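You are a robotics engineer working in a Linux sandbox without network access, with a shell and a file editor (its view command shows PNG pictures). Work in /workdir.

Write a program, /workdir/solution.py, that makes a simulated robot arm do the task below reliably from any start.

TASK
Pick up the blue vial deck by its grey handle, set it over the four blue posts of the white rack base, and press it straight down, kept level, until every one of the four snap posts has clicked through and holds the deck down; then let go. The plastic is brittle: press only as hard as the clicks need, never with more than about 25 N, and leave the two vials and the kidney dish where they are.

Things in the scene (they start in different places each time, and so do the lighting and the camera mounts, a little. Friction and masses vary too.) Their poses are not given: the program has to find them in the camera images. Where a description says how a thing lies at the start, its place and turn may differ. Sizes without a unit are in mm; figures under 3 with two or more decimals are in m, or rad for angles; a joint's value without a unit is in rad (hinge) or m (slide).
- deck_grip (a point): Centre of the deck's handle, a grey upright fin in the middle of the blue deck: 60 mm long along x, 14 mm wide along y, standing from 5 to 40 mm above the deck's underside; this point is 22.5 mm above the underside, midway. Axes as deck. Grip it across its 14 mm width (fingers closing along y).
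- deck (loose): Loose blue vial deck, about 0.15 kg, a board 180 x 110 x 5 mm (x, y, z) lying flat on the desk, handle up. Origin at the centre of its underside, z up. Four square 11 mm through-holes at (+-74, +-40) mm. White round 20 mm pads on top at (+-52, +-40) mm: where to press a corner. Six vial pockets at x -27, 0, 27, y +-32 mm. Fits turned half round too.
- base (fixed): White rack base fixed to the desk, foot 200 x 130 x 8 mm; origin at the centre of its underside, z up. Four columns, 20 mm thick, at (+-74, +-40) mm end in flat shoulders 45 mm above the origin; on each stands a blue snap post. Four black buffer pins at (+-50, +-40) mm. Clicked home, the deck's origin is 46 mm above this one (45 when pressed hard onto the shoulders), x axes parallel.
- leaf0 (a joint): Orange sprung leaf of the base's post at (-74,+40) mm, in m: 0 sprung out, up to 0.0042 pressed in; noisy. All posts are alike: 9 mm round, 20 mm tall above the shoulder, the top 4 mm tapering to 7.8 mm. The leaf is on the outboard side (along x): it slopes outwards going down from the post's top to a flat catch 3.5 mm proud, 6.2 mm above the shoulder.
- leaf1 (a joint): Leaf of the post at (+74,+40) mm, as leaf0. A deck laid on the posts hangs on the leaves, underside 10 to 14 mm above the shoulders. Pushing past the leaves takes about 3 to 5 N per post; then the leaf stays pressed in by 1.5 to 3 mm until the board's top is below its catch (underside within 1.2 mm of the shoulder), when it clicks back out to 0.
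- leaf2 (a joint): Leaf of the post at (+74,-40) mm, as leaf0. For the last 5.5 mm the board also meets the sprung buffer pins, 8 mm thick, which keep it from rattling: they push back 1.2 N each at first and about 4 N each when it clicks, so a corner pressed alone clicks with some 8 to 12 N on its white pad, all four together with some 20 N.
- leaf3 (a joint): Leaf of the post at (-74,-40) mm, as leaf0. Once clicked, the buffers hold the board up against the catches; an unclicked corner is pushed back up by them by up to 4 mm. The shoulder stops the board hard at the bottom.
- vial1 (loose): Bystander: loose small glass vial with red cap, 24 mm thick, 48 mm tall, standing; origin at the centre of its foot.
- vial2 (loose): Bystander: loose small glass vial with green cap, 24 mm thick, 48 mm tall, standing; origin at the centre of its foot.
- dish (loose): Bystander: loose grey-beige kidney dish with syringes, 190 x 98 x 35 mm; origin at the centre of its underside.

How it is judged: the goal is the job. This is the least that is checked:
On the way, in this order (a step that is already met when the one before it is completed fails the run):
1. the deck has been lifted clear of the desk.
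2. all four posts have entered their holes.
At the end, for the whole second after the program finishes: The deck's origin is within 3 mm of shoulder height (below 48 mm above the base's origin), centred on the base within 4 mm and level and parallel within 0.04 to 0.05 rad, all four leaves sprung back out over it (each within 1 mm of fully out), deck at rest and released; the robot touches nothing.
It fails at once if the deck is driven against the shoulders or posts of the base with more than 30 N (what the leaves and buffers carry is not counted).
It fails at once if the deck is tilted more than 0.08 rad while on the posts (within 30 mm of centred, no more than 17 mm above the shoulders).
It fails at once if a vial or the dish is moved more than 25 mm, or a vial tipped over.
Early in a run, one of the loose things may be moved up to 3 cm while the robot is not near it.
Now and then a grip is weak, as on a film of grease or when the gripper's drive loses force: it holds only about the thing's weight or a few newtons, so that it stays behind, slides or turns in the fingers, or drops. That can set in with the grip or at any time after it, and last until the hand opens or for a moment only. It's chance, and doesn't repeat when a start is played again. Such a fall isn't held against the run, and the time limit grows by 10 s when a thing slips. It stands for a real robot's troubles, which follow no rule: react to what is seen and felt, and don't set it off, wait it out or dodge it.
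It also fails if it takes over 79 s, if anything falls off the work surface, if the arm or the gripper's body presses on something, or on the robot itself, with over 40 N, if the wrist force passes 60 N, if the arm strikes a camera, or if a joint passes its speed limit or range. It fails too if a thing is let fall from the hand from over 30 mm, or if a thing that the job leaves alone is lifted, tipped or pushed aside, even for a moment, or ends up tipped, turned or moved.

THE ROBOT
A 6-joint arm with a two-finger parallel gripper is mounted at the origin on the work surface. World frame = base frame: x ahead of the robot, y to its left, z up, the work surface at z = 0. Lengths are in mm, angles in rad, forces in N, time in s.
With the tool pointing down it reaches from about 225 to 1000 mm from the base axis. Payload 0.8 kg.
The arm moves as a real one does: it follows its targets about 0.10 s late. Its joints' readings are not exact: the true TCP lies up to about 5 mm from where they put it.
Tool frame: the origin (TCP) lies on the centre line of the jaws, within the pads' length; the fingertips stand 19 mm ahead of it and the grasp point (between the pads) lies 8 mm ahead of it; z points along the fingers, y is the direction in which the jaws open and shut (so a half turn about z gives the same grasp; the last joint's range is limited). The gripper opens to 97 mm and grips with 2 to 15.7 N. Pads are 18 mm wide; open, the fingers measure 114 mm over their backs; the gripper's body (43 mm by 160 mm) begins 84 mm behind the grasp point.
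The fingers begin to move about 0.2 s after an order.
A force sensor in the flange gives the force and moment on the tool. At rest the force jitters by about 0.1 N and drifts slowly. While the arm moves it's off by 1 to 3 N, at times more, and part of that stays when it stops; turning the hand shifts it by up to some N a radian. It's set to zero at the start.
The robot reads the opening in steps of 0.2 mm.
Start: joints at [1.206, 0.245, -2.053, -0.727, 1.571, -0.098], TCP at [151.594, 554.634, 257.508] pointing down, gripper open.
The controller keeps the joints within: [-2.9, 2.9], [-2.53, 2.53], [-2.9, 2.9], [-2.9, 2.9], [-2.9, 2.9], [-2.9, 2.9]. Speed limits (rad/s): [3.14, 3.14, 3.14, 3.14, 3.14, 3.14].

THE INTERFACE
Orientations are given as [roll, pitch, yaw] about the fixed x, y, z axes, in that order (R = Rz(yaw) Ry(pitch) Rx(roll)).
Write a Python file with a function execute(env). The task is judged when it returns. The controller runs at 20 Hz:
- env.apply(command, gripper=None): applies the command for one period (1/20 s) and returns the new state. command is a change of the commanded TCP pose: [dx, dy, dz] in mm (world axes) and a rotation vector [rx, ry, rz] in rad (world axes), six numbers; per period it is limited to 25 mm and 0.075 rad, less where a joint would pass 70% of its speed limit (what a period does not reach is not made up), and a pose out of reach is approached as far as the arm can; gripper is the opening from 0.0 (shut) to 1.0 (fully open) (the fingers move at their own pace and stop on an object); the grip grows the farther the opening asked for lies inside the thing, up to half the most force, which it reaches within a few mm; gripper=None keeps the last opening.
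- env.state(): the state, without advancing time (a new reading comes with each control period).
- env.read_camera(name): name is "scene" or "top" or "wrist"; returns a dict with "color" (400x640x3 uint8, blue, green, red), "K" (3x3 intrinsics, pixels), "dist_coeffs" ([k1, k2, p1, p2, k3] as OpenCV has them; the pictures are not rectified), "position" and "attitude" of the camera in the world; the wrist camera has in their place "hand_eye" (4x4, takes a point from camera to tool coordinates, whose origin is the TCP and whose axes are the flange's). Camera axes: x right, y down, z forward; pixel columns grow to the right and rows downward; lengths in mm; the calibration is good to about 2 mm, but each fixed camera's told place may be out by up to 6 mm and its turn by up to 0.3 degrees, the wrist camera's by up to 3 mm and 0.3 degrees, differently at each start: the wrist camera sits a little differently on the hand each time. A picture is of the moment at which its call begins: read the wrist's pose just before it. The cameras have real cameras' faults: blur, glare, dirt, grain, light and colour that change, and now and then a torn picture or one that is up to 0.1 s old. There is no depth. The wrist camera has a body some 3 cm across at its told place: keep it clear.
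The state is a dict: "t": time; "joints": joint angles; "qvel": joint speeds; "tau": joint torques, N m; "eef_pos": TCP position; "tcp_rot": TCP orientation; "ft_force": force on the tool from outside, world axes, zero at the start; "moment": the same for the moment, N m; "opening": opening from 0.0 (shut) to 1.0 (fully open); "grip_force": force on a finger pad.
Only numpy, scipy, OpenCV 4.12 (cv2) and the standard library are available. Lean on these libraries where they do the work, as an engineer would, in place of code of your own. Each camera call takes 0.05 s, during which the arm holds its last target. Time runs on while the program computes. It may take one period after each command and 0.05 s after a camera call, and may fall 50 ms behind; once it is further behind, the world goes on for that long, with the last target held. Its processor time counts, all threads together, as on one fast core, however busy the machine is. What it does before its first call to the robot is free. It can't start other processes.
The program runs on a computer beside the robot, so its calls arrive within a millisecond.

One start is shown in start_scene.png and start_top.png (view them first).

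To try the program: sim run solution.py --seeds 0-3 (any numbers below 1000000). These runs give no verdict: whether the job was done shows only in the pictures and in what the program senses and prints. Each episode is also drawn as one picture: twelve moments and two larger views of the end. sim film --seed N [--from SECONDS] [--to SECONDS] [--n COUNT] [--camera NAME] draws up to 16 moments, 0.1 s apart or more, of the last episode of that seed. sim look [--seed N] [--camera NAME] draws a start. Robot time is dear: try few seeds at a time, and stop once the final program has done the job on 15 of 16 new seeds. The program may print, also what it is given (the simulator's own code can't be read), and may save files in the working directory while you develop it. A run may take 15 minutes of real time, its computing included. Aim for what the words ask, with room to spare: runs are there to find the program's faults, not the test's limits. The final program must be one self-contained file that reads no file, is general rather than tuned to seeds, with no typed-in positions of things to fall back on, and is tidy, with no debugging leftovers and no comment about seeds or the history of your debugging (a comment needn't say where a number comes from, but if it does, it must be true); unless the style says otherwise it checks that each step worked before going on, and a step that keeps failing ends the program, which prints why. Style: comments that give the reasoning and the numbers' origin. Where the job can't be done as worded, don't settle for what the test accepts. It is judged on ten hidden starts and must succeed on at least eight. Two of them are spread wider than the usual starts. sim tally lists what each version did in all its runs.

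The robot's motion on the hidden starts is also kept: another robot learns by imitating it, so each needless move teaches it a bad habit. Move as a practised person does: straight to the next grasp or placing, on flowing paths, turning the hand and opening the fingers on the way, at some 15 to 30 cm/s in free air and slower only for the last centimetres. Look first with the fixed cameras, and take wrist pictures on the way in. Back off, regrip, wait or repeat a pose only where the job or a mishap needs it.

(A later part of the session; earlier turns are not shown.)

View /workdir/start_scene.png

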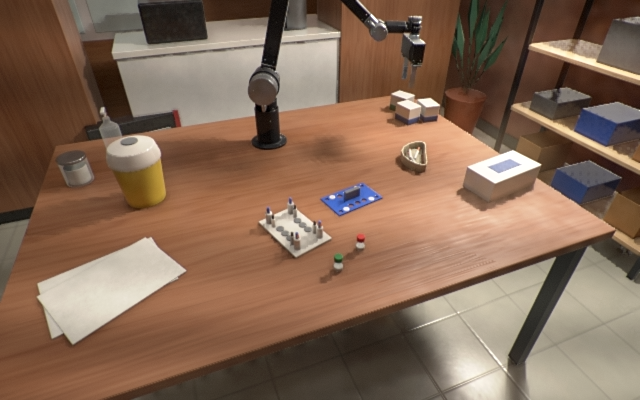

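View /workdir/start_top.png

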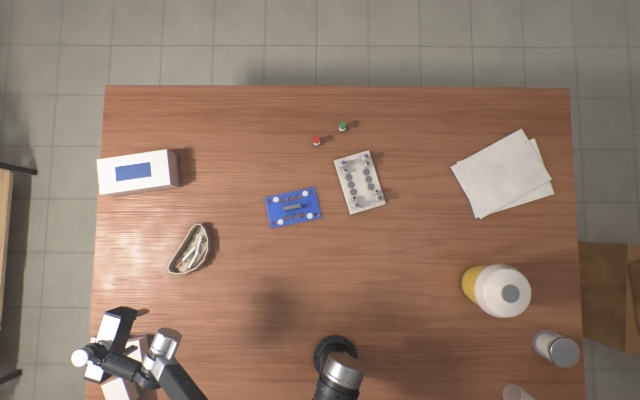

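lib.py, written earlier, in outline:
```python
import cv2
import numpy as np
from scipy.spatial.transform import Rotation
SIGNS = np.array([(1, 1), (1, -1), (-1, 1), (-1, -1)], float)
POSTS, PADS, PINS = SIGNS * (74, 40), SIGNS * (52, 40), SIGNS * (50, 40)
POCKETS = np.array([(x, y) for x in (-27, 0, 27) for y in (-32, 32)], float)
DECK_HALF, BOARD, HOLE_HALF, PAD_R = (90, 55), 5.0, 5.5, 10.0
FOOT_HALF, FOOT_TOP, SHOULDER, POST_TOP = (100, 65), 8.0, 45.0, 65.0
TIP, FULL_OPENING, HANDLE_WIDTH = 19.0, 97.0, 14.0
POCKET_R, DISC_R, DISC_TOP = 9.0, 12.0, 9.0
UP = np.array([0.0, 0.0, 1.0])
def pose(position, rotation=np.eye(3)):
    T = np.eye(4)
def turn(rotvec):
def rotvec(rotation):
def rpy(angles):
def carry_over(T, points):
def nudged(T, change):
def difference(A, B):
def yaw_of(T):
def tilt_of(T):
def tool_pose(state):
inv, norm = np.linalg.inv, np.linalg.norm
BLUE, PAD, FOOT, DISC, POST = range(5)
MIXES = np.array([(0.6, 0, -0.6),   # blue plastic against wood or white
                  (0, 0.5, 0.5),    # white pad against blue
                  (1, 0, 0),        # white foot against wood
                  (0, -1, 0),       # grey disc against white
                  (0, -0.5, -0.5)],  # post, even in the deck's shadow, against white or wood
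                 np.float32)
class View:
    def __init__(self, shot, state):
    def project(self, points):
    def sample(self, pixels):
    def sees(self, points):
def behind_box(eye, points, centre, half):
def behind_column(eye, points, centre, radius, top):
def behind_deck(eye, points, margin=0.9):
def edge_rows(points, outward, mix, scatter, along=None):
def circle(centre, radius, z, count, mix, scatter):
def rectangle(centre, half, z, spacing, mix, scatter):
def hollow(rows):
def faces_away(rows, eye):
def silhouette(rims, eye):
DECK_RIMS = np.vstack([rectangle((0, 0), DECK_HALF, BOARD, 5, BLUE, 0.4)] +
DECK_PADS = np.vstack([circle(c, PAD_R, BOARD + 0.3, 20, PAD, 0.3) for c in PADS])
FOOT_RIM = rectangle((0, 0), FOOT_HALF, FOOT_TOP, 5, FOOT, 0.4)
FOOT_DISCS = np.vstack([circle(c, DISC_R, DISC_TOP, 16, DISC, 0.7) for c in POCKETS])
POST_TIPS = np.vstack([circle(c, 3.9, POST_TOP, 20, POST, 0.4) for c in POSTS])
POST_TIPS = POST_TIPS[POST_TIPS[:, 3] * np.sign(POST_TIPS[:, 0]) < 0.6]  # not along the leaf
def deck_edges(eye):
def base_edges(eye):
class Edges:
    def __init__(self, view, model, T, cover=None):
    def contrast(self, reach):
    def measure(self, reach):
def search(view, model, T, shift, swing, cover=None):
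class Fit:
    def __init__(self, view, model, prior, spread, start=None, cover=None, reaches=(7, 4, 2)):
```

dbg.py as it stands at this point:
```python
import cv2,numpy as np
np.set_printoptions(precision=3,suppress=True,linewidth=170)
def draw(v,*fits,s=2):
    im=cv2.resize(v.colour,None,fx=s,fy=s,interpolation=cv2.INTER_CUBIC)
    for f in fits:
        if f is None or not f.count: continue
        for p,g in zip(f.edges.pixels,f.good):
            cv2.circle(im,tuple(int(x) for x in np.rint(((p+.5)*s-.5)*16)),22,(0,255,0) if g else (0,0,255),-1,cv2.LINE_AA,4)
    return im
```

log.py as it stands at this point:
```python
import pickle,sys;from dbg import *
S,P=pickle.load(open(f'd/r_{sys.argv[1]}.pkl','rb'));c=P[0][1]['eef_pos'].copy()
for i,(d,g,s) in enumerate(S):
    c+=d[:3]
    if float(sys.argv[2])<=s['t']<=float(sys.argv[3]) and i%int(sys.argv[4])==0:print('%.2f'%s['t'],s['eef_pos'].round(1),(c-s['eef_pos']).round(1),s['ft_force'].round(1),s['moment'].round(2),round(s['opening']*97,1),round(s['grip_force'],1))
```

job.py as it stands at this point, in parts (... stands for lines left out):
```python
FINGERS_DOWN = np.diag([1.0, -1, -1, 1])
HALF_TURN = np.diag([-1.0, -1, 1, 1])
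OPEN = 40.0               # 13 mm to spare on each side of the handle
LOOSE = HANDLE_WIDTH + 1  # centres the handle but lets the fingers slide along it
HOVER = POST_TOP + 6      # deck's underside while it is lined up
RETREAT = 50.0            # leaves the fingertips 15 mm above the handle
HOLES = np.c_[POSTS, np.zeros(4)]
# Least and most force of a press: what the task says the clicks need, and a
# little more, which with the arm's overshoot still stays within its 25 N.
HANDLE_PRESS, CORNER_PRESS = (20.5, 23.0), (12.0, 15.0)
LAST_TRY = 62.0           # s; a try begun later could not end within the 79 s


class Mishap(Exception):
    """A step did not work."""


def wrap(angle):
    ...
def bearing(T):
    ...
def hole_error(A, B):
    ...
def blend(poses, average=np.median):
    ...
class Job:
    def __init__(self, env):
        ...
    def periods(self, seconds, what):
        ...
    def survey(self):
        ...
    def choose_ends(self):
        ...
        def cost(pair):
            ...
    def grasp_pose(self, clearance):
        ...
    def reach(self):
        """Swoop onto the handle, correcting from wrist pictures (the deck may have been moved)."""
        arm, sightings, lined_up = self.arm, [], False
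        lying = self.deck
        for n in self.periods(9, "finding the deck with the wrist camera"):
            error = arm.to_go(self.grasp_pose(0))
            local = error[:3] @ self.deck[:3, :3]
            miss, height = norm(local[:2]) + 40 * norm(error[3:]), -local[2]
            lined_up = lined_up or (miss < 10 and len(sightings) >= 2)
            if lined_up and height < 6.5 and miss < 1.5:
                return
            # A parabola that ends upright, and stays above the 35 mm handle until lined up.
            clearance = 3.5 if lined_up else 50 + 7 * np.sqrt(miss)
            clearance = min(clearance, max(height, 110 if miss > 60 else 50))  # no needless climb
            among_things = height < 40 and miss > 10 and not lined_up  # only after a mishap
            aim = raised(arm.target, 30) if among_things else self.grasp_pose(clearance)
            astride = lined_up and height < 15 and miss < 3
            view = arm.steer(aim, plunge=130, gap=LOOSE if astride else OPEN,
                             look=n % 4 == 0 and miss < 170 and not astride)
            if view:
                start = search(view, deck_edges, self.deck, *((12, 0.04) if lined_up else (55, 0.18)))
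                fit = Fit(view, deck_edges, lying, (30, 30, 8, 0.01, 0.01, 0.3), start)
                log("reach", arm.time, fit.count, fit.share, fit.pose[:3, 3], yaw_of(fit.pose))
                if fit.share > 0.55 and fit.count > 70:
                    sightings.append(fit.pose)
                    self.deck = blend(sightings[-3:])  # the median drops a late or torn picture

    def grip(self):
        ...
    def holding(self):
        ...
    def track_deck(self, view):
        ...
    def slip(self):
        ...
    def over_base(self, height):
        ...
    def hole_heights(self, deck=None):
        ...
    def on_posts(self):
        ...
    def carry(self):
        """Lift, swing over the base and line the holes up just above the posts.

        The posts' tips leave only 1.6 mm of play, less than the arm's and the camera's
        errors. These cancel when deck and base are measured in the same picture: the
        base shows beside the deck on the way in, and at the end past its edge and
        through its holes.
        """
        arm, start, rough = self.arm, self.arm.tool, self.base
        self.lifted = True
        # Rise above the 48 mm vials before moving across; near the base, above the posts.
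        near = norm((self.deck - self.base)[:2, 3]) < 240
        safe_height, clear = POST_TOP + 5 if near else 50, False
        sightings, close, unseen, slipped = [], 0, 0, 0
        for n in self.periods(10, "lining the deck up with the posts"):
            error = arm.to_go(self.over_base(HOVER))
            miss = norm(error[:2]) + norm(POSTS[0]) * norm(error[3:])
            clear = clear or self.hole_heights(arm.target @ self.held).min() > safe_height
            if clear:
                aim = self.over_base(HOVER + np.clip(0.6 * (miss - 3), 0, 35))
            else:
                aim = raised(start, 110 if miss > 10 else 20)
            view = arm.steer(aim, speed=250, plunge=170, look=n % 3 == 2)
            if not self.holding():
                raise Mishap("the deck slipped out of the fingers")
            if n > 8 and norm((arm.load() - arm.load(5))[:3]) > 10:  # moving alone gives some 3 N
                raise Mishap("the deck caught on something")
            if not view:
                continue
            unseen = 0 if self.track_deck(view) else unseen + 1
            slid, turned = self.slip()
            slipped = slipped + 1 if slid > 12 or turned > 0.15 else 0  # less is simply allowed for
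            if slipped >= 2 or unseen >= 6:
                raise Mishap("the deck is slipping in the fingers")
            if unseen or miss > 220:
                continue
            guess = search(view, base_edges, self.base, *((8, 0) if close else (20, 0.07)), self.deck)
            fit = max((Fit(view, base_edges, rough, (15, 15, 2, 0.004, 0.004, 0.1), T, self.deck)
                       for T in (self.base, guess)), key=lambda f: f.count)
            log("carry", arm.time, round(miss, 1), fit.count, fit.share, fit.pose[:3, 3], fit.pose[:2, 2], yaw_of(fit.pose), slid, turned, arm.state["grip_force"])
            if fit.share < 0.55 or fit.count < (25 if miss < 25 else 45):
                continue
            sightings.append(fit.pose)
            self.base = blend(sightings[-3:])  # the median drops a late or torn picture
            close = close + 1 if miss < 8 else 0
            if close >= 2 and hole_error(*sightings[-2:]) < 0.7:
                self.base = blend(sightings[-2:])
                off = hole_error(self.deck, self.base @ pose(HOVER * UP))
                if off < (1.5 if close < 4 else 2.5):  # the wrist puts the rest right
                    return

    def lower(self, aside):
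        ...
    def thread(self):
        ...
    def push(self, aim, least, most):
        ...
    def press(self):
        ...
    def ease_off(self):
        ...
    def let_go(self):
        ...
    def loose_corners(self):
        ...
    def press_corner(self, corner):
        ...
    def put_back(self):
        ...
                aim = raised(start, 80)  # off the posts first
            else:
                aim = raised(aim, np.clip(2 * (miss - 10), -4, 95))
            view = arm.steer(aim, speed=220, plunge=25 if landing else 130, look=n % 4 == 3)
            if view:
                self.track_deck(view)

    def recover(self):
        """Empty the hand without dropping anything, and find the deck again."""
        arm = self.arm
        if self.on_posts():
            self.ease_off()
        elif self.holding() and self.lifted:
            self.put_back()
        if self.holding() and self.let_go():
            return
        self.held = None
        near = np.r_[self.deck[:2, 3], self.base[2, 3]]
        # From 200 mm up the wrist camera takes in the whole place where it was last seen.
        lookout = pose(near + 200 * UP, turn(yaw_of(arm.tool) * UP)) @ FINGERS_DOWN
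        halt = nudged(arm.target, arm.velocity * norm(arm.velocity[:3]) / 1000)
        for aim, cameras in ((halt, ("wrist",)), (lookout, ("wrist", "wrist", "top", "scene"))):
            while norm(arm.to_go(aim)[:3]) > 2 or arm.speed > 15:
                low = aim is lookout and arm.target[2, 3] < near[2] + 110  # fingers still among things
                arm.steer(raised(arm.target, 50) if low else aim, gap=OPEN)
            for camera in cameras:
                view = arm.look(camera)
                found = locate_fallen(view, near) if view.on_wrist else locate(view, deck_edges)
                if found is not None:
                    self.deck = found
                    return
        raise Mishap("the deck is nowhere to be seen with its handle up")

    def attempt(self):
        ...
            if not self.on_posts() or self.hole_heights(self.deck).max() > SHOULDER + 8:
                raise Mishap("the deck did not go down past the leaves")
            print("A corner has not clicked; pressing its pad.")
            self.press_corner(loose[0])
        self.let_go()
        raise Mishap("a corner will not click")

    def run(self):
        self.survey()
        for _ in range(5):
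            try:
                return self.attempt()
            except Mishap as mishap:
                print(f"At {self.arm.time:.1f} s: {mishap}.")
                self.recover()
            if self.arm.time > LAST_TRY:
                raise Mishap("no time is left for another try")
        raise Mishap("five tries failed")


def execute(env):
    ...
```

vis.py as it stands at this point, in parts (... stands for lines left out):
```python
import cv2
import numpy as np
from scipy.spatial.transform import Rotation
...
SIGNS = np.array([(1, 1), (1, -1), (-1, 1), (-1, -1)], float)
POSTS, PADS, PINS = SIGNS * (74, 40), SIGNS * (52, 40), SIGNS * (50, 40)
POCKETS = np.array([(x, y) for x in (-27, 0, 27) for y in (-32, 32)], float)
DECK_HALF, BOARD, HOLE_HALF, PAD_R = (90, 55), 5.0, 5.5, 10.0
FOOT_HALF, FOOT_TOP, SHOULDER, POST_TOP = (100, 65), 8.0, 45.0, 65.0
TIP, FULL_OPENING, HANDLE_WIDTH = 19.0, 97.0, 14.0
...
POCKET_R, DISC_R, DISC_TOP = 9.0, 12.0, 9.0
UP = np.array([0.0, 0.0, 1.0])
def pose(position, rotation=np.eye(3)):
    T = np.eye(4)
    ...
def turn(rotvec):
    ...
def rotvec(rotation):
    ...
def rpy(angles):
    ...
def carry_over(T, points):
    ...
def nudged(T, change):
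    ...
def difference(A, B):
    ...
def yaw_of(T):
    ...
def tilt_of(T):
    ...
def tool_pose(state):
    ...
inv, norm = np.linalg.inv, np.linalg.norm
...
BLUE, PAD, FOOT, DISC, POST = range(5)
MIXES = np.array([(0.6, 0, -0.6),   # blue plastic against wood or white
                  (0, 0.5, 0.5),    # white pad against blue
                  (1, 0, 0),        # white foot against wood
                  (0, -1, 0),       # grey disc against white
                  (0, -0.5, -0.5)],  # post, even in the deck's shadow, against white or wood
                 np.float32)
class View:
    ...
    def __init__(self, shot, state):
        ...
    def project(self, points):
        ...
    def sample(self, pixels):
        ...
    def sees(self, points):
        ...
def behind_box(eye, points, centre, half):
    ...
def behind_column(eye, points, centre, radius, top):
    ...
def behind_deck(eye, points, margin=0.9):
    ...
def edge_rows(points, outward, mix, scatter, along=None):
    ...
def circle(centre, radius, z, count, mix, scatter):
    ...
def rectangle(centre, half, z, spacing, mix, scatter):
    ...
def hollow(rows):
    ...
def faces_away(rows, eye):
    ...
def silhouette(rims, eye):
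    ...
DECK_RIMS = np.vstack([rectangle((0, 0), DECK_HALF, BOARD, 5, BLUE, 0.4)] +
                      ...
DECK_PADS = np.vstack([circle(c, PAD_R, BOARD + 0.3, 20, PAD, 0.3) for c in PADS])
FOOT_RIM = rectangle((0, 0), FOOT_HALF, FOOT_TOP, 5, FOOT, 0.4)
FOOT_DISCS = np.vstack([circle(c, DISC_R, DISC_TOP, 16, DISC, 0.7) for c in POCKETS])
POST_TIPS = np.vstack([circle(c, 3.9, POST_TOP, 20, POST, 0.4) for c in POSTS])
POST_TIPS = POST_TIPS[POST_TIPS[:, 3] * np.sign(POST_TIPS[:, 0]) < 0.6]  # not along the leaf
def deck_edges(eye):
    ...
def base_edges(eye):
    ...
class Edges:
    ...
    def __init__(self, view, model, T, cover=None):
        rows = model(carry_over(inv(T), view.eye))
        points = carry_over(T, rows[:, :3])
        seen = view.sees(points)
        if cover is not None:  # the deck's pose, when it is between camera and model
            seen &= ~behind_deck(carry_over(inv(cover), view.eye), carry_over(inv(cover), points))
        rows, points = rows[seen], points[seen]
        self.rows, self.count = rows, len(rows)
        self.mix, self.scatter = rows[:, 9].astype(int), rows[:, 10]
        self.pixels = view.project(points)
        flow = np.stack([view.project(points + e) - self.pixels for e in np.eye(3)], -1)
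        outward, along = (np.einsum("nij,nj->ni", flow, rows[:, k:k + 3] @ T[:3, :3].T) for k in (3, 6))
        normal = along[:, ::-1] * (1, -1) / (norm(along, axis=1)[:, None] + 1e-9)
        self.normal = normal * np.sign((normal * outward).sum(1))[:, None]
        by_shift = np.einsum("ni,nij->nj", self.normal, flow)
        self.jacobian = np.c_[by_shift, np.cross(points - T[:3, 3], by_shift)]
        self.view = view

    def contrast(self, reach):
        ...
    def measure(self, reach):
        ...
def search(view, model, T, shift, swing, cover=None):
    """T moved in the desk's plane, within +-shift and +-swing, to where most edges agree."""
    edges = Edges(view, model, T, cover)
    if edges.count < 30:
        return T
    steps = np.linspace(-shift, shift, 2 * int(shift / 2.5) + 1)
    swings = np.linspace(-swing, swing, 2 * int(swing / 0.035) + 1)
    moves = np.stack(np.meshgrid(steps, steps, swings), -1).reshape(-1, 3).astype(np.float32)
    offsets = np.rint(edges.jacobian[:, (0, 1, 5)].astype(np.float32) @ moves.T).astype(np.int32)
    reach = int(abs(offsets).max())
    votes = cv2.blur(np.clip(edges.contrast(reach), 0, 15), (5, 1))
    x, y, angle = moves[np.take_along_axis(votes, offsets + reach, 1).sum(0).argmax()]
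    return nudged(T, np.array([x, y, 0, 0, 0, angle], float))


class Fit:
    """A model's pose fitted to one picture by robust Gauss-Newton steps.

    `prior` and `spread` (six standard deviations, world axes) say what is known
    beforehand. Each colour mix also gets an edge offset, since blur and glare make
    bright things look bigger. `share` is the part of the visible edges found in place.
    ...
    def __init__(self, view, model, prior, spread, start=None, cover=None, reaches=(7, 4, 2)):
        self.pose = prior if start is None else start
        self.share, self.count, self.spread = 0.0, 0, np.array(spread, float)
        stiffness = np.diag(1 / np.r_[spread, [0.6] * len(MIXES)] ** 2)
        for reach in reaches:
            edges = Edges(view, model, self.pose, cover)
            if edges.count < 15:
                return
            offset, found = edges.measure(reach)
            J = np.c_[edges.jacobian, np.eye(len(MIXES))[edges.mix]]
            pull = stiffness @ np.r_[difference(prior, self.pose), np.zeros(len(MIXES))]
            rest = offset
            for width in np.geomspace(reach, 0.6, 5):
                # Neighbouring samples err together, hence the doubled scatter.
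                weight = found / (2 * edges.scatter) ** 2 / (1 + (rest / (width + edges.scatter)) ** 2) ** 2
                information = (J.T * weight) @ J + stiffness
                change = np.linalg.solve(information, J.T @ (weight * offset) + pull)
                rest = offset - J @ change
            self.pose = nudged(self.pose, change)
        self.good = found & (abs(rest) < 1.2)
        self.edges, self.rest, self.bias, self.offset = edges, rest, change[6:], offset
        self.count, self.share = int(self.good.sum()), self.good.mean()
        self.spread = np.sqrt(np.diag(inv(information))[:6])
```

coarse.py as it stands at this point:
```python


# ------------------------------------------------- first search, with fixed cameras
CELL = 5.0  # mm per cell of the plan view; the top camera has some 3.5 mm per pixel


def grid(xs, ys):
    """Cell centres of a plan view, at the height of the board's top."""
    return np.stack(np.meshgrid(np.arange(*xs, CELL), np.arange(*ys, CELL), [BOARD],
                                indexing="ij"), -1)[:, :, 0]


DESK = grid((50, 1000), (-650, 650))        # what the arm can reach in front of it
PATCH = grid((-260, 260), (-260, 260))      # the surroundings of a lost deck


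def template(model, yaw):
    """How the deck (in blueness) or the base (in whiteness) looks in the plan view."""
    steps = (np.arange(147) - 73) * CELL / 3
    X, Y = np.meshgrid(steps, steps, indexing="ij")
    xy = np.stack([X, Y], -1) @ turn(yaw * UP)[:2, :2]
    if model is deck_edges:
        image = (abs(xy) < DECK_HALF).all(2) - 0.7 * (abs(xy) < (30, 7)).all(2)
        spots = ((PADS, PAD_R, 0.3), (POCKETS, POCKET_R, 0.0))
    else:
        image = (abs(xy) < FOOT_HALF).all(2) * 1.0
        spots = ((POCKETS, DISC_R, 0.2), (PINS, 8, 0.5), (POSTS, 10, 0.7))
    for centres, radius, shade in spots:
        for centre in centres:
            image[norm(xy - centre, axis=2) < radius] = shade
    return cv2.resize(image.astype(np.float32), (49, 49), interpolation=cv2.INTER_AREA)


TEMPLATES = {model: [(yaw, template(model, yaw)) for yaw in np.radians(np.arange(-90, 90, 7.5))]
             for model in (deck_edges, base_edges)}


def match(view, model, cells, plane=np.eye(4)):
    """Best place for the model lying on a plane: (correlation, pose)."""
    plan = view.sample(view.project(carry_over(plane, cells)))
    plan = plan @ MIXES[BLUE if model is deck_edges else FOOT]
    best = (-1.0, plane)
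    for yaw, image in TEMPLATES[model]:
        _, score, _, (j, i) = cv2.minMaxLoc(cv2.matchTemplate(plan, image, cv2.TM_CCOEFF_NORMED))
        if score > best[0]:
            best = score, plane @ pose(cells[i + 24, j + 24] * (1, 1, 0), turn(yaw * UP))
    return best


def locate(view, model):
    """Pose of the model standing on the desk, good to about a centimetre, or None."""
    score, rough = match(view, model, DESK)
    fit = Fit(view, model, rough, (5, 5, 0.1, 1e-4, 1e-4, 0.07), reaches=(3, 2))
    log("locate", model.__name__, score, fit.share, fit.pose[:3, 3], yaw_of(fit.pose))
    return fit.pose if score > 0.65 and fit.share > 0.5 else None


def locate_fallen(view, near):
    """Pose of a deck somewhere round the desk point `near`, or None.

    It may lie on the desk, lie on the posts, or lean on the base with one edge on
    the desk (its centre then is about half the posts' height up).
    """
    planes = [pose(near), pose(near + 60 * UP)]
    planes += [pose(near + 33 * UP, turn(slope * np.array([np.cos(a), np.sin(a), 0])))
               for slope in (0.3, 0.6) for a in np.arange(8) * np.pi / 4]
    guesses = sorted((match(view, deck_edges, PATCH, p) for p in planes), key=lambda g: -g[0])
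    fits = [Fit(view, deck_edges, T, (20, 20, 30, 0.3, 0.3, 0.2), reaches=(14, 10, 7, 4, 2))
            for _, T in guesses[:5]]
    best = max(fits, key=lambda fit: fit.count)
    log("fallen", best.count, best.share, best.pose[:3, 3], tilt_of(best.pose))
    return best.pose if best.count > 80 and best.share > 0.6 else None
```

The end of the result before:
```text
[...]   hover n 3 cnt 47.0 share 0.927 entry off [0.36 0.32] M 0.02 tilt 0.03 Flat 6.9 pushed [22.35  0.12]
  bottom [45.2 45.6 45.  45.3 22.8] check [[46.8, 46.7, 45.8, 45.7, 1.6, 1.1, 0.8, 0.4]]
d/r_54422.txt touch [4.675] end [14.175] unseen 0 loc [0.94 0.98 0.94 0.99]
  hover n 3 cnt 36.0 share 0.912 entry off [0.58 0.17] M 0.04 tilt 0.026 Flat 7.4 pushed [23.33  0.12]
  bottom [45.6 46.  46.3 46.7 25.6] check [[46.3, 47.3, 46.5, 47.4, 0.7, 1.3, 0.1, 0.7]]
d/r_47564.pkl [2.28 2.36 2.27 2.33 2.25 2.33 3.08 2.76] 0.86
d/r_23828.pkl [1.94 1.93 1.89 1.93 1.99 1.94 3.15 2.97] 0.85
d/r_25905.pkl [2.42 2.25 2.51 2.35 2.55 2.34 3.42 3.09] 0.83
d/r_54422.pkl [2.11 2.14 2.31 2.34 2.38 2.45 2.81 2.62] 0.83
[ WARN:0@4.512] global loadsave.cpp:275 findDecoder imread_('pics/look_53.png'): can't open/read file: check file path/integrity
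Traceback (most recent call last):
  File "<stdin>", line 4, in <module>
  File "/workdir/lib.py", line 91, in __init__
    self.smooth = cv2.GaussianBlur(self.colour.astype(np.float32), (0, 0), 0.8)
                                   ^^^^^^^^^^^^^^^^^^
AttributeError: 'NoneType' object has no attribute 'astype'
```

```bash
cd /workdir; sim look --seed 53 --camera top; ls pics/look_* | wc -l; python3 - <<'E'
from lib import *;from dbg import *;import pickle,os
n,s,c=pickle.load(open('d/r_51466.pkl','rb'))[1][0];o=[]
for i in range(1,60):
    if not os.path.exists(f'pics/look_{i}.png'):continue
    v=View(dict(c,color=cv2.imread(f'pics/look_{i}.png')),s);r=[i]
    for m in (deck_edges,base_edges):
        sc,T=match(v,m,DESK);r+=[sc,locate(v,m) is not None,*T[:2,3],yaw_of(T)]
    o.append(r+[np.hypot(r[3]-r[8],r[4]-r[9])])
o=np.array(o);print(o.min(0),o.max(0),sep='\n');print(o[np.minimum(o[:,1],o[:,6]).argsort()[:5]])
L,S,d,b=pickle.load(open('d/p1.pkl','rb'))
for i in (0,7,8):
    v=View(L[i][1],L[i][0]);T=pose([550,120,4],turn(UP*1.4));f=Fit(v,deck_edges,T,[30,30,8,.01,.01,.3],search(v,deck_edges,T,55,.18));print(f.pose[:3,3],f.count,f.share)
E
grep -hE '^(press|pushed)' d/r_54422.txt | tail -4; python3 log.py 54422 12.1 13.3 1
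```

```text
picture: /workdir/pics/look_53.png
53
[   1.       0.901    1.     425.    -305.      -1.571    0.861    1.     450.    -300.      -0.393  177.553]
[ 53.      0.949   1.    715.    270.      1.44    0.94    1.    635.    310.      0.393 526.522]
[[   9.       0.937    1.     590.    -165.       0.785    0.861    1.     530.     255.       0.262  424.264]
 [  13.       0.928    1.     510.    -210.       1.047    0.87     1.     605.     220.       0.     440.369]
 [  18.       0.941    1.     570.     205.      -1.178    0.88     1.     555.    -300.      -0.131  505.223]
 [  11.       0.901    1.     505.     145.       0.131    0.887    1.     605.    -195.      -0.393  354.401]
 [  25.       0.917    1.     510.    -140.       0.524    0.891    1.     535.     255.      -0.131  395.79 ]]
[555.365 115.602   4.922] 214 0.7133333333333334
[557.899  98.506   4.962] 201 0.7153024911032029
[556.638  98.918   3.768] 147 0.7736842105263158
press 11.575 [ 7.324 -1.035 12.019 -0.192 -1.443  0.023] [ 0.719  0.043 47.171  0.001 -0.006  0.001] 21.278
press 11.925 [ 3.824  1.09  19.34   0.208 -0.477  0.005] [ 0.257 -0.129 46.184  0.002  0.006 -0.   ] 21.304
press 12.275 [ 1.612  2.138 21.482  0.323 -0.138  0.012] [ 0.246 -0.127 46.264 -0.002  0.005 -0.   ] 21.197
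pushed 12.425 23.328 0.119
12.12 [ 536.1 -170.9   72.7] [-4.2  0.8 -6.2] [ 5.8  0.5 21. ] [0.34 0.03 0.18] 14.0 15.9
12.18 [ 536.1 -170.9   72.7] [-4.3  0.9 -6.3] [ 5.5  0.5 20.9] [0.34 0.03 0.17] 14.0 15.9
12.22 [ 536.1 -170.9   72.7] [-4.3  0.9 -6.4] [ 5.7  0.5 20.8] [0.34 0.04 0.18] 14.0 15.9
12.32 [ 536.1 -170.9   72.7] [-4.3  0.9 -6.5] [ 5.7  0.7 21. ] [0.34 0.04 0.18] 14.0 15.9
12.38 [ 536.1 -170.9   72.7] [-4.4  0.9 -6.6] [ 5.5  0.6 21.2] [0.35 0.05 0.18] 14.0 15.9
12.43 [ 536.1 -170.8   72.6] [-4.4  1.  -6.6] [ 4.6  1.6 24.1] [0.41 0.14 0.16] 14.0 17.8
12.62 [ 536.1 -170.8   72.6] [-3.9  0.9 -5.6] [ 4.6  2.1 25.1] [0.42 0.15 0.16] 14.0 18.3
12.68 [ 536.1 -170.8   72.6] [-3.3  0.9 -4.7] [ 4.7  1.8 24.9] [0.42 0.14 0.15] 14.0 18.3
12.72 [ 536.1 -170.8   72.6] [-2.8  0.9 -3.8] [ 4.7  2.1 25. ] [0.43 0.15 0.16] 14.0 18.3
12.78 [ 536.1 -170.8   72.6] [-2.3  0.8 -2.9] [ 4.   2.1 24.8] [0.48 0.32 0.15] 14.0 18.0
12.82 [ 536.1 -170.9   72.6] [-1.8  0.8 -2. ] [ 2.8  2.1 24. ] [0.47 0.52 0.18] 14.0 17.9
12.88 [ 536.1 -170.9   72.6] [-1.3  0.8 -1.2] [ 1.7  1.7 23.5] [0.42 0.72 0.18] 14.0 17.7
12.93 [ 536.2 -170.9   72.6] [-0.9  0.8 -0.3] [ 0.9  1.1 23.2] [0.36 0.9  0.19] 14.0 17.5
12.97 [ 536.2 -170.5   72.6] [-0.5  0.4  0.7] [ 0.1  1.6 20.8] [0.57 0.87 0.13] 15.0 10.1
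13.03 [ 536.3 -170.3   72.6] [-0.6  0.3  1.6] [ 0.4  1.4 21.1] [0.58 0.94 0.13] 15.3 10.2
13.07 [ 536.3 -170.3   72.8] [-0.7  0.4  2.2] [ 0.2  0.6 18.1] [0.5  0.86 0.15] 15.3 8.6
13.12 [ 536.3 -170.3   73.1] [-0.8  0.4  2.8] [ 3.5 -0.7 11.9] [0.25 0.23 0.16] 15.5 5.7
13.18 [ 536.2 -170.2   73.6] [-0.7  0.3  3.2] [ 5.9 -1.9 10.3] [ 0.06 -0.19  0.19] 15.5 4.8
13.22 [ 535.7 -170.1   73.8] [-0.2  0.2  3.9] [ 7.2 -3.7  3.8] [-0.26 -0.47  0.19] 15.5 1.9
13.28 [ 535.1 -170.    73.9] [0.3 0.  5.7] [ 7.  -5.3  0.8] [-0.53 -0.36  0.2 ] 15.5 1.7
```

```bash
cd /workdir; python3 - <<'E'
s=open('job.py').read()
a=s.index("# Least and most force");b=s.index("LAST_TRY =")
s=s[:a]+'''# Least and most force (N) of a press: what the task says the clicks need, and a little
# more. The arm's joints slip in jerks of up to 4 N, which must still leave about 25 N.
HANDLE_PRESS, CORNER_PRESS = (20.0, 21.5), (12.0, 15.0)
'''+s[b:]
open('job.py','w').write(s)
E
cat > build.py <<'E'
import re
doc='''"""Snap the blue vial deck onto the four posts of the white rack base.

1. The top camera finds deck and base to about a centimetre.
2. The hand swoops onto the handle, steered by wrist pictures, and grips it deep.
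3. On the way to the base the wrist camera measures the held deck and the base
   together, by fitting their edges, until the holes stand over the posts.
4. The deck is lowered, and pressed by force until it meets the shoulders.
5. After letting go, the corners' heights show whether all four leaves hold.

A slipped deck is found again and picked up anew. Units: mm, rad, N, s.
Poses are 4x4 matrices; a change of pose is a shift and a rotation vector.
"""
'''
s=doc+''.join(open(f+'.py').read() for f in 'head vis coarse arm job'.split())
s=re.sub(r'(?m)^ *log\(.*\n','',s)
def rep(a,b):
    global s
    assert s.count(a)==1,a
    s=s.replace(a,b)
rep("self.share, self.count, self.spread = 0.0, 0, np.array(spread, float)","self.share, self.count = 0.0, 0")
a=s.index("        self.good = ");b=s.index("[:6])\n",s.index("self.spread = np.sqrt"))+6
s=s[:a]+"        good = found & (abs(rest) < 1.2)\n        self.count, self.share = int(good.sum()), good.mean()\n"+s[b:]
rep("self.rows, self.count = rows, len(rows)","self.count = len(rows)")
rep("`share` is the part of the visible edges found in place.","`count` is the number of edge samples found in place,\n    `share` their part of all visible ones.")
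rep('''    def recover(self):''','''    def recover(self):''')
rep("    def run(self):\n",'    def run(self):\n        """Try up to five times, starting afresh after each mishap."""\n')
rep('''    return fit.pose if score > 0.65''','''    # True matches from above scored 0.86 or more, in any light.
    return fit.pose if score > 0.65''')
rep("                start = search(view, deck_edges","                # At first wide enough for a 30 mm push on top of the top camera's error.\n                start = search(view, deck_edges")
rep("            aim = self.over_base(HOVER + np.clip(0.6 * (miss - 3), 0, 35))" if False else "            if clear:\n","            if clear:  # glide in from 35 mm higher, where the camera sees more of the base\n")
open('solution.py','w').write(s)
E
python3 build.py; python3 -c "import solution"; wc -l solution.py; sed -n '/-- job/,$p' solution.py
```

```text
942 solution.py
# --------------------------------------------------------------------------- job
FINGERS_DOWN = np.diag([1.0, -1, -1, 1])
HALF_TURN = np.diag([-1.0, -1, 1, 1])
OPEN = 40.0               # 13 mm to spare on each side of the handle
LOOSE = HANDLE_WIDTH + 1  # centres the handle but lets the fingers slide along it
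HOVER = POST_TOP + 6      # deck's underside while it is lined up
RETREAT = 50.0            # leaves the fingertips 15 mm above the handle
HOLES = np.c_[POSTS, np.zeros(4)]
# Least and most force (N) of a press: what the task says the clicks need, and a little
# more. The arm's joints slip in jerks of up to 4 N, which must still leave about 25 N.
HANDLE_PRESS, CORNER_PRESS = (20.0, 21.5), (12.0, 15.0)
LAST_TRY = 62.0           # s; a try begun later could not end within the 79 s


class Mishap(Exception):
    """A step did not work."""


def wrap(angle):
    return (angle + np.pi) % (2 * np.pi) - np.pi


def bearing(T):
    return np.arctan2(T[1, 3], T[0, 3])


def hole_error(A, B):
    """Largest sideways distance between the four holes (or posts) at two poses."""
    return norm((carry_over(A, HOLES) - carry_over(B, HOLES))[:, :2], axis=1).max()


def blend(poses, average=np.median):
    return nudged(poses[-1], average([difference(T, poses[-1]) for T in poses], axis=0))


class Job:
    def __init__(self, env):
        self.arm = Arm(env)
        self.deck = self.base = None  # latest poses in the world
        self.lifted = False
        self.held = None    # the deck in the tool's frame, as last seen
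        self.seated = None  # the same just after gripping, with the fingertips on the board
        self.slant = None   # direction of the fingers in which the held deck is level
        self.desk = None    # where the deck lay: gives the desk's height and slope as the arm sees them
        self.bottom = None  # the deck's pose while pressed onto the shoulders
        self.zero = None    # the force sensor's reading just before a contact: it drifts

    def periods(self, seconds, what):
        """Counts control periods for a step that has to be over within `seconds`."""
        end = self.arm.time + seconds
        for n in count():
            if self.arm.time > end:
                raise Mishap(f"{what} took too long")
            yield n

    def survey(self):
        """Find deck and base from above; the oblique camera is the second choice."""
        for camera in ("top", "top", "scene") * 3:
            view = self.arm.look(camera)
            self.deck = locate(view, deck_edges) if self.deck is None else self.deck
            self.base = locate(view, base_edges) if self.base is None else self.base
            if self.deck is not None and self.base is not None:
                return
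        raise Mishap("the fixed cameras do not show both the deck and the base")

    def choose_ends(self):
        """Both parts fit half turned: take the pair of ends that turns the hand least."""
        def cost(pair):
            stops = (self.arm.tool, *pair)
            twist = np.array([wrap(yaw_of(T) - bearing(T)) for T in stops])  # about the last joint
            turns = abs(np.diff(twist + [bearing(T) for T in stops]))
            return turns @ (0.5, 1.0) + 100 * (abs(twist[1:]).max() > 2.4 or turns.max() > 3.0)
        self.deck, self.base = min(((d, b) for d in (self.deck, self.deck @ HALF_TURN)
                                    for b in (self.base, self.base @ HALF_TURN)), key=cost)

    def grasp_pose(self, clearance):
        return self.deck @ pose((BOARD + TIP + clearance) * UP) @ FINGERS_DOWN

    def reach(self):
        """Swoop onto the handle, correcting from wrist pictures (the deck may have been moved)."""
        arm, sightings, lined_up = self.arm, [], False
        lying = self.deck
        for n in self.periods(9, "finding the deck with the wrist camera"):
            error = arm.to_go(self.grasp_pose(0))
            local = error[:3] @ self.deck[:3, :3]
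            miss, height = norm(local[:2]) + 40 * norm(error[3:]), -local[2]
            lined_up = lined_up or (miss < 10 and len(sightings) >= 2)
            if lined_up and height < 6.5 and miss < 1.5:
                return
            # A parabola that ends upright, and stays above the 35 mm handle until lined up.
            clearance = 3.5 if lined_up else 50 + 7 * np.sqrt(miss)
            clearance = min(clearance, max(height, 110 if miss > 60 else 50))  # no needless climb
            among_things = height < 40 and miss > 10 and not lined_up  # only after a mishap
            aim = raised(arm.target, 30) if among_things else self.grasp_pose(clearance)
            astride = lined_up and height < 15 and miss < 3
            view = arm.steer(aim, plunge=130, gap=LOOSE if astride else OPEN,
                             look=n % 4 == 0 and miss < 170 and not astride)
            if view:
                # At first wide enough for a 30 mm push on top of the top camera's error.
                start = search(view, deck_edges, self.deck, *((12, 0.04) if lined_up else (55, 0.18)))
                fit = Fit(view, deck_edges, lying, (30, 30, 8, 0.01, 0.01, 0.3), start)
                if fit.share > 0.55 and fit.count > 70:
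                    sightings.append(fit.pose)
                    self.deck = blend(sightings[-3:])  # the median drops a late or torn picture

    def grip(self):
        """Grip the handle so deep that the fingertips stand on the board.

        Friction alone cannot pass on 20 N; the tips can, and they help keep the
        deck level. The fingers are all but shut first, as they jam if they have to
        scrape over the board.
        """
        arm, normal = self.arm, self.deck[:3, 2]
        for n in self.periods(3.5, "feeling for the board"):
            closing = arm.gap > LOOSE + 3
            arm.steer(self.grasp_pose(3.5 if closing else -8), plunge=9, gap=LOOSE)
            if n < 2 or closing:  # the reading still carries the braking
                self.zero = arm.load(2)
            elif (arm.load() - self.zero)[:3] @ normal > 2.0:
                break
        arm.step(np.r_[2.0 * normal, 0, 0, 0], gap=0.0)  # takes back what the lag overshot
        for _ in range(5):  # the fingers obey 0.2 s late
            arm.step()
        self.held = inv(arm.tool) @ self.deck
        if not any(self.track_deck(arm.look()) for _ in range(3)) or not self.holding():
            raise Mishap("the handle is not between the fingers")
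        self.seated, self.slant = self.held, arm.tool[:3, 2]
        if self.desk is None:
            self.desk = self.deck
            slope = self.desk[:3, :3] @ turn((yaw_of(self.base) - yaw_of(self.desk)) * UP)
            self.base = pose(np.r_[self.base[:2, 3], self.desk[2, 3]], slope)

    def holding(self):
        return self.held is not None and self.arm.gap > HANDLE_WIDTH - 3

    def track_deck(self, view):
        """Measure the deck in the hand; False if the picture does not show it there."""
        fit = Fit(view, deck_edges, view.tool @ self.held, (2, 2, 2, 0.015, 0.015, 0.01), reaches=(5, 2))
        # In a weak grip it slides along the fingers or swings about the pads.
        for slide, swing in ((0, 0), (12, 0), (4, 0.2), (4, -0.2)):
            if fit.share < 0.75:
                guess = view.tool @ pose(slide * UP, turn((0, swing, 0))) @ self.held
                wide = Fit(view, deck_edges, guess, (8, 8, 15, 0.2, 0.2, 0.05), reaches=(16, 9, 4, 2))
                fit = wide if wide.count > 1.15 * fit.count else fit
        if fit.share < 0.5:
            return False
        self.deck, self.held = fit.pose, inv(view.tool) @ fit.pose
        return True

    def slip(self):
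        """How far the deck has slid (mm) and turned (rad) in the hand since it was gripped."""
        change = difference(self.held, self.seated)
        return norm(change[:3]), norm(change[3:])

    def over_base(self, height):
        """Tool pose that puts the held deck's underside `height` above the base's origin.

        The hand keeps its slant unless that is over 0.015 rad out: less is mostly noise.
        """
        deck = self.base @ pose(height * UP)
        rotation = (deck @ inv(self.held))[:3, :3]
        if norm(self.slant - rotation[:, 2]) > 0.015:
            self.slant = rotation[:, 2]
        rotation = turn(np.cross(rotation[:, 2], self.slant)) @ rotation
        return pose(deck[:3, 3] - rotation @ self.held[:3, 3], rotation)

    def hole_heights(self, deck=None):
        """Heights of the deck's underside at its holes, above the base's origin."""
        deck = self.arm.tool @ self.held if deck is None else deck
        return carry_over(inv(self.base) @ deck, HOLES)[:, 2]

    def on_posts(self):
        return hole_error(self.deck, self.base) < 4 and 40 < self.hole_heights(self.deck).max() < POST_TOP - 2

    def carry(self):
        """Lift, swing over the base and line the holes up just above the posts.

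        The posts' tips leave only 1.6 mm of play, less than the arm's and the camera's
        errors. These cancel when deck and base are measured in the same picture: the
        base shows beside the deck on the way in, and at the end past its edge and
        through its holes.
        """
        arm, start, rough = self.arm, self.arm.tool, self.base
        self.lifted = True
        # Rise above the 48 mm vials before moving across; near the base, above the posts.
        near = norm((self.deck - self.base)[:2, 3]) < 240
        safe_height, clear = POST_TOP + 5 if near else 50, False
        sightings, close, unseen, slipped = [], 0, 0, 0
        for n in self.periods(10, "lining the deck up with the posts"):
            error = arm.to_go(self.over_base(HOVER))
            miss = norm(error[:2]) + norm(POSTS[0]) * norm(error[3:])
            clear = clear or self.hole_heights(arm.target @ self.held).min() > safe_height
            if clear:  # glide in from 35 mm higher, where the camera sees more of the base
                aim = self.over_base(HOVER + np.clip(0.6 * (miss - 3), 0, 35))
            else:
                aim = raised(start, 110 if miss > 10 else 20)
            view = arm.steer(aim, speed=250, plunge=170, look=n % 3 == 2)
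            if not self.holding():
                raise Mishap("the deck slipped out of the fingers")
            if n > 8 and norm((arm.load() - arm.load(5))[:3]) > 10:  # moving alone gives some 3 N
                raise Mishap("the deck caught on something")
            if not view:
                continue
            unseen = 0 if self.track_deck(view) else unseen + 1
            slid, turned = self.slip()
            slipped = slipped + 1 if slid > 12 or turned > 0.15 else 0  # less is simply allowed for
            if slipped >= 2 or unseen >= 6:
                raise Mishap("the deck is slipping in the fingers")
            if unseen or miss > 220:
                continue
            guess = search(view, base_edges, self.base, *((8, 0) if close else (20, 0.07)), self.deck)
            fit = max((Fit(view, base_edges, rough, (15, 15, 2, 0.004, 0.004, 0.1), T, self.deck)
                       for T in (self.base, guess)), key=lambda f: f.count)
            if fit.share < 0.55 or fit.count < (25 if miss < 25 else 45):
                continue
            sightings.append(fit.pose)
            self.base = blend(sightings[-3:])  # the median drops a late or torn picture
            close = close + 1 if miss < 8 else 0
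            if close >= 2 and hole_error(*sightings[-2:]) < 0.7:
                self.base = blend(sightings[-2:])
                off = hole_error(self.deck, self.base @ pose(HOVER * UP))
                if off < (1.5 if close < 4 else 2.5):  # the wrist puts the rest right
                    return

    def lower(self, aside):
        """Lower the deck until it hangs on the leaves; False if it stops on a post's tip."""
        arm = self.arm
        aim = self.over_base(POST_TOP) @ pose((*aside, 0))
        arm.offset[:2] = (arm.tool - aim)[:2, 3]  # rests the big joints, which else break loose later
        self.zero, at_start = arm.load(5), self.hole_heights()
        for n in self.periods(6, "lowering the deck"):
            # Hold back just above the tips until the hand is on line, for 1.5 s at most.
            off_line = norm((aim - arm.tool)[:2, 3]) > 0.6 and n < 30
            arm.sink(aim, 0.1 if off_line and 1.5 < (arm.tool - aim)[2, 3] < 4.5 else 0.7)
            if n % 4 == 3:
                self.track_deck(arm.look())
            if not self.holding():
                raise Mishap("the deck slipped out of the fingers")
            heights, load = self.hole_heights(), arm.load(2) - self.zero
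            if heights.max() < POST_TOP - 2.5:
                if load[2] > 2 or heights.mean() < SHOULDER + 13:
                    return True
            # One end alone on a tip takes little force: the deck swings in the fingers at 0.2 N m.
            elif heights.min() < POST_TOP + 2 and (load[2] > (1.8 if norm(load[3:5]) > 0.15 else 3)
                                                   or np.ptp(heights - at_start) > 4):
                return False

    def thread(self):
        """Get all four posts into their holes, trying a millimetre aside after two misses."""
        for aside in ((0, 0), (0, 0), (0, 1), (0, -1), (1, 0), (-1, 0)):
            self.carry()
            if self.lower(aside):
                return
            print("The deck stopped on a post's tip; lining it up again.")
        raise Mishap("the posts do not enter the holes")

    def push(self, aim, least, most):
        """Push down until the shoulders stop the board, or with `most` N at the outside.

        The buffers give way over 1 mm for 3 N more; if 3 N bring under 0.25 mm, the
        board is on the shoulders, 1.2 mm past the clicks, and more would be useless.
        """
        arm, trace = self.arm, []
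        for n in self.periods(12, "pressing"):
            load = arm.load(2) - self.zero
            force, z = load[2], arm.tool[2, 3]
            trace.append((force, z))
            earlier = [height for f, height in trace if f < force - 3]
            if force > most or (force > least and earlier and earlier[-1] - z < 0.25):
                print(f"Pressed with {force:.1f} N.")
                return
            # Slower as the force grows: the arm (some 9 N/mm) runs on for 0.15 s.
            # The wrist gives way to sideways force over 6 N.
            arm.sink(aim, min(0.5, 0.025 * (most + 2.5 - force)),
                     give=0.05 * (load[:2] - limited(load[:2], 6.0)))
            if self.held is not None and n % 6 == 5:
                self.track_deck(arm.look())
                if force > 6 and self.hole_heights().max() > POST_TOP - 1:
                    raise Mishap("a post has not entered its hole")

    def press(self):
        """Press the deck home by its handle and note where the bottom is."""
        arm = self.arm
        self.push(self.over_base(SHOULDER + 5), *HANDLE_PRESS)
        seen = [self.deck for _ in range(3) if self.track_deck(arm.look())]
        self.bottom = blend(seen) if seen else arm.tool @ self.held
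        self.ease_off()

    def ease_off(self):
        """Take the load off; fingers that spread under load wedge on the board.

        Joint friction keeps the load on until the command is some mm above the hand.
        By then the grip has slackened, so nothing tugs at the catches; meanwhile the
        wrist yields to sideways force.
        """
        arm = self.arm
        relief, slack = arm.to_go(arm.tool) * (1, 1, 0, 1, 1, 1) / 8, arm.gap + 1.5
        for n in range(25):
            force = (arm.load() - self.zero)[:3]
            if force[2] < 7:  # the rest goes within the arm's lag
                return
            change = relief * (n < 8) + leaning(limited(0.025 * force[:2], 0.3))
            arm.step(change + (0, 0, 0.9, 0, 0, 0), gap=slack if n >= 3 else None)

    def let_go(self):
        """Open, draw back along the fingers and look at the deck; False if it is not seen."""
        arm = self.arm
        aim, self.held, sightings = arm.tool @ pose(-RETREAT * UP), None, []
        for n in count():
            free = arm.gap > HANDLE_WIDTH + 0.7 or n > 10  # the pads have left the handle
            done = norm(arm.to_go(aim)[:3]) < 1.0
            view = arm.steer(aim, plunge=120 if free else 5, gap=OPEN, look=done)
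            if view:
                fit = Fit(view, deck_edges, self.deck, (5, 5, 5, 0.05, 0.05, 0.05))
                sightings += [fit.pose] if fit.share > 0.55 else []
            if len(sightings) == 3:
                self.deck = blend(sightings)
                return True
            if n > 35:
                return False

    def loose_corners(self):
        """Corners that their leaves do not hold down, highest first.

        The far leaves hide behind their posts, so this goes by the board: off the
        shoulders, a held corner springs back 1.2 mm to its catch, a free one up to 4 mm more.
        """
        now, pressed = self.hole_heights(self.deck), self.hole_heights(self.bottom)
        print("Corners above the shoulders, mm:", np.round(now - SHOULDER, 1))
        # With the errors of measuring, held corners read up to some 3 mm, free ones 5 mm or more.
        loose = now - min(pressed.min(), SHOULDER + 0.5) > 4.0
        return [corner for corner in np.argsort(-now) if loose[corner]]

    def press_corner(self, corner):
        """Click one corner with the shut fingertips on its white pad."""
        arm = self.arm
        pad = self.deck @ pose((*PADS[corner], BOARD + TIP)) @ FINGERS_DOWN
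        pad[:3, :3] = (self.base @ FINGERS_DOWN)[:3, :3]
        for _ in self.periods(5, "reaching the pad"):
            error = arm.to_go(raised(pad, 5))
            if norm(error[:3]) < 0.4:
                break
            beside = norm(error[:2]) > 6  # until then, stay above handle and posts
            arm.steer(raised(pad, 45 if beside else 5), plunge=100, gap=0.0)
        self.zero = arm.load(3)
        self.push(pad, *CORNER_PRESS)
        self.ease_off()

    def put_back(self):
        """Set a badly held deck down where it lay, the one place known to be free."""
        arm = self.arm
        place = max((self.desk, self.desk @ HALF_TURN), key=lambda T: T[:3, 0] @ arm.tool[:3, 0])
        start, zero = arm.tool, arm.load(5)
        for n in range(160):
            aim = place @ inv(self.held)
            error = arm.to_go(aim)
            miss = norm(error[:2]) + norm(POSTS[0]) * abs(error[5])
            landing = miss < 10 and error[2] > -15
            if not self.holding() or landing and ((arm.load() - zero)[2] > 3 or error[2] > 3):
                return
            zero = zero if landing else arm.load(5)
            if miss > 120 and self.hole_heights().min() < POST_TOP + 3:
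                aim = raised(start, 80)  # off the posts first
            else:
                aim = raised(aim, np.clip(2 * (miss - 10), -4, 95))
            view = arm.steer(aim, speed=220, plunge=25 if landing else 130, look=n % 4 == 3)
            if view:
                self.track_deck(view)

    def recover(self):
        """Empty the hand without dropping anything, and find the deck again."""
        arm = self.arm
        if self.on_posts():
            self.ease_off()
        elif self.holding() and self.lifted:
            self.put_back()
        if self.holding() and self.let_go():
            return
        self.held = None
        near = np.r_[self.deck[:2, 3], self.base[2, 3]]
        # From 200 mm up the wrist camera takes in the whole place where it was last seen.
        lookout = pose(near + 200 * UP, turn(yaw_of(arm.tool) * UP)) @ FINGERS_DOWN
        halt = nudged(arm.target, arm.velocity * norm(arm.velocity[:3]) / 1000)
        for aim, cameras in ((halt, ("wrist",)), (lookout, ("wrist", "wrist", "top", "scene"))):
            while norm(arm.to_go(aim)[:3]) > 2 or arm.speed > 15:
                low = aim is lookout and arm.target[2, 3] < near[2] + 110  # fingers still among things
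                arm.steer(raised(arm.target, 50) if low else aim, gap=OPEN)
            for camera in cameras:
                view = arm.look(camera)
                found = locate_fallen(view, near) if view.on_wrist else locate(view, deck_edges)
                if found is not None:
                    self.deck = found
                    return
        raise Mishap("the deck is nowhere to be seen with its handle up")

    def attempt(self):
        """The whole job, from wherever the deck now lies."""
        self.lifted = False
        self.choose_ends()
        self.reach()
        self.grip()
        if not self.on_posts():
            self.thread()
            if self.slip()[1] > 0.05:  # a slanted hand would press off centre
                raise Mishap("the deck turned in the fingers on the way")
        self.press()
        for _ in range(5):
            if not self.let_go():
                raise Mishap("the deck is not to be seen after pressing")
            loose = self.loose_corners()
            if self.on_posts() and not loose:
                return
            # With a corner still hanging on its leaf, pressing another alone would tilt the deck.
            if not self.on_posts() or self.hole_heights(self.deck).max() > SHOULDER + 8:
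                raise Mishap("the deck did not go down past the leaves")
            print("A corner has not clicked; pressing its pad.")
            self.press_corner(loose[0])
        self.let_go()
        raise Mishap("a corner will not click")

    def run(self):
        """Try up to five times, starting afresh after each mishap."""
        self.survey()
        for _ in range(5):
            try:
                return self.attempt()
            except Mishap as mishap:
                print(f"At {self.arm.time:.1f} s: {mishap}.")
                self.recover()
            if self.arm.time > LAST_TRY:
                raise Mishap("no time is left for another try")
        raise Mishap("five tries failed")


def execute(env):
    try:
        Job(env).run()
        print("Done: the deck is held down at all four posts.")
    except Mishap as mishap:
        print(f"Giving up: {mishap}.")
```

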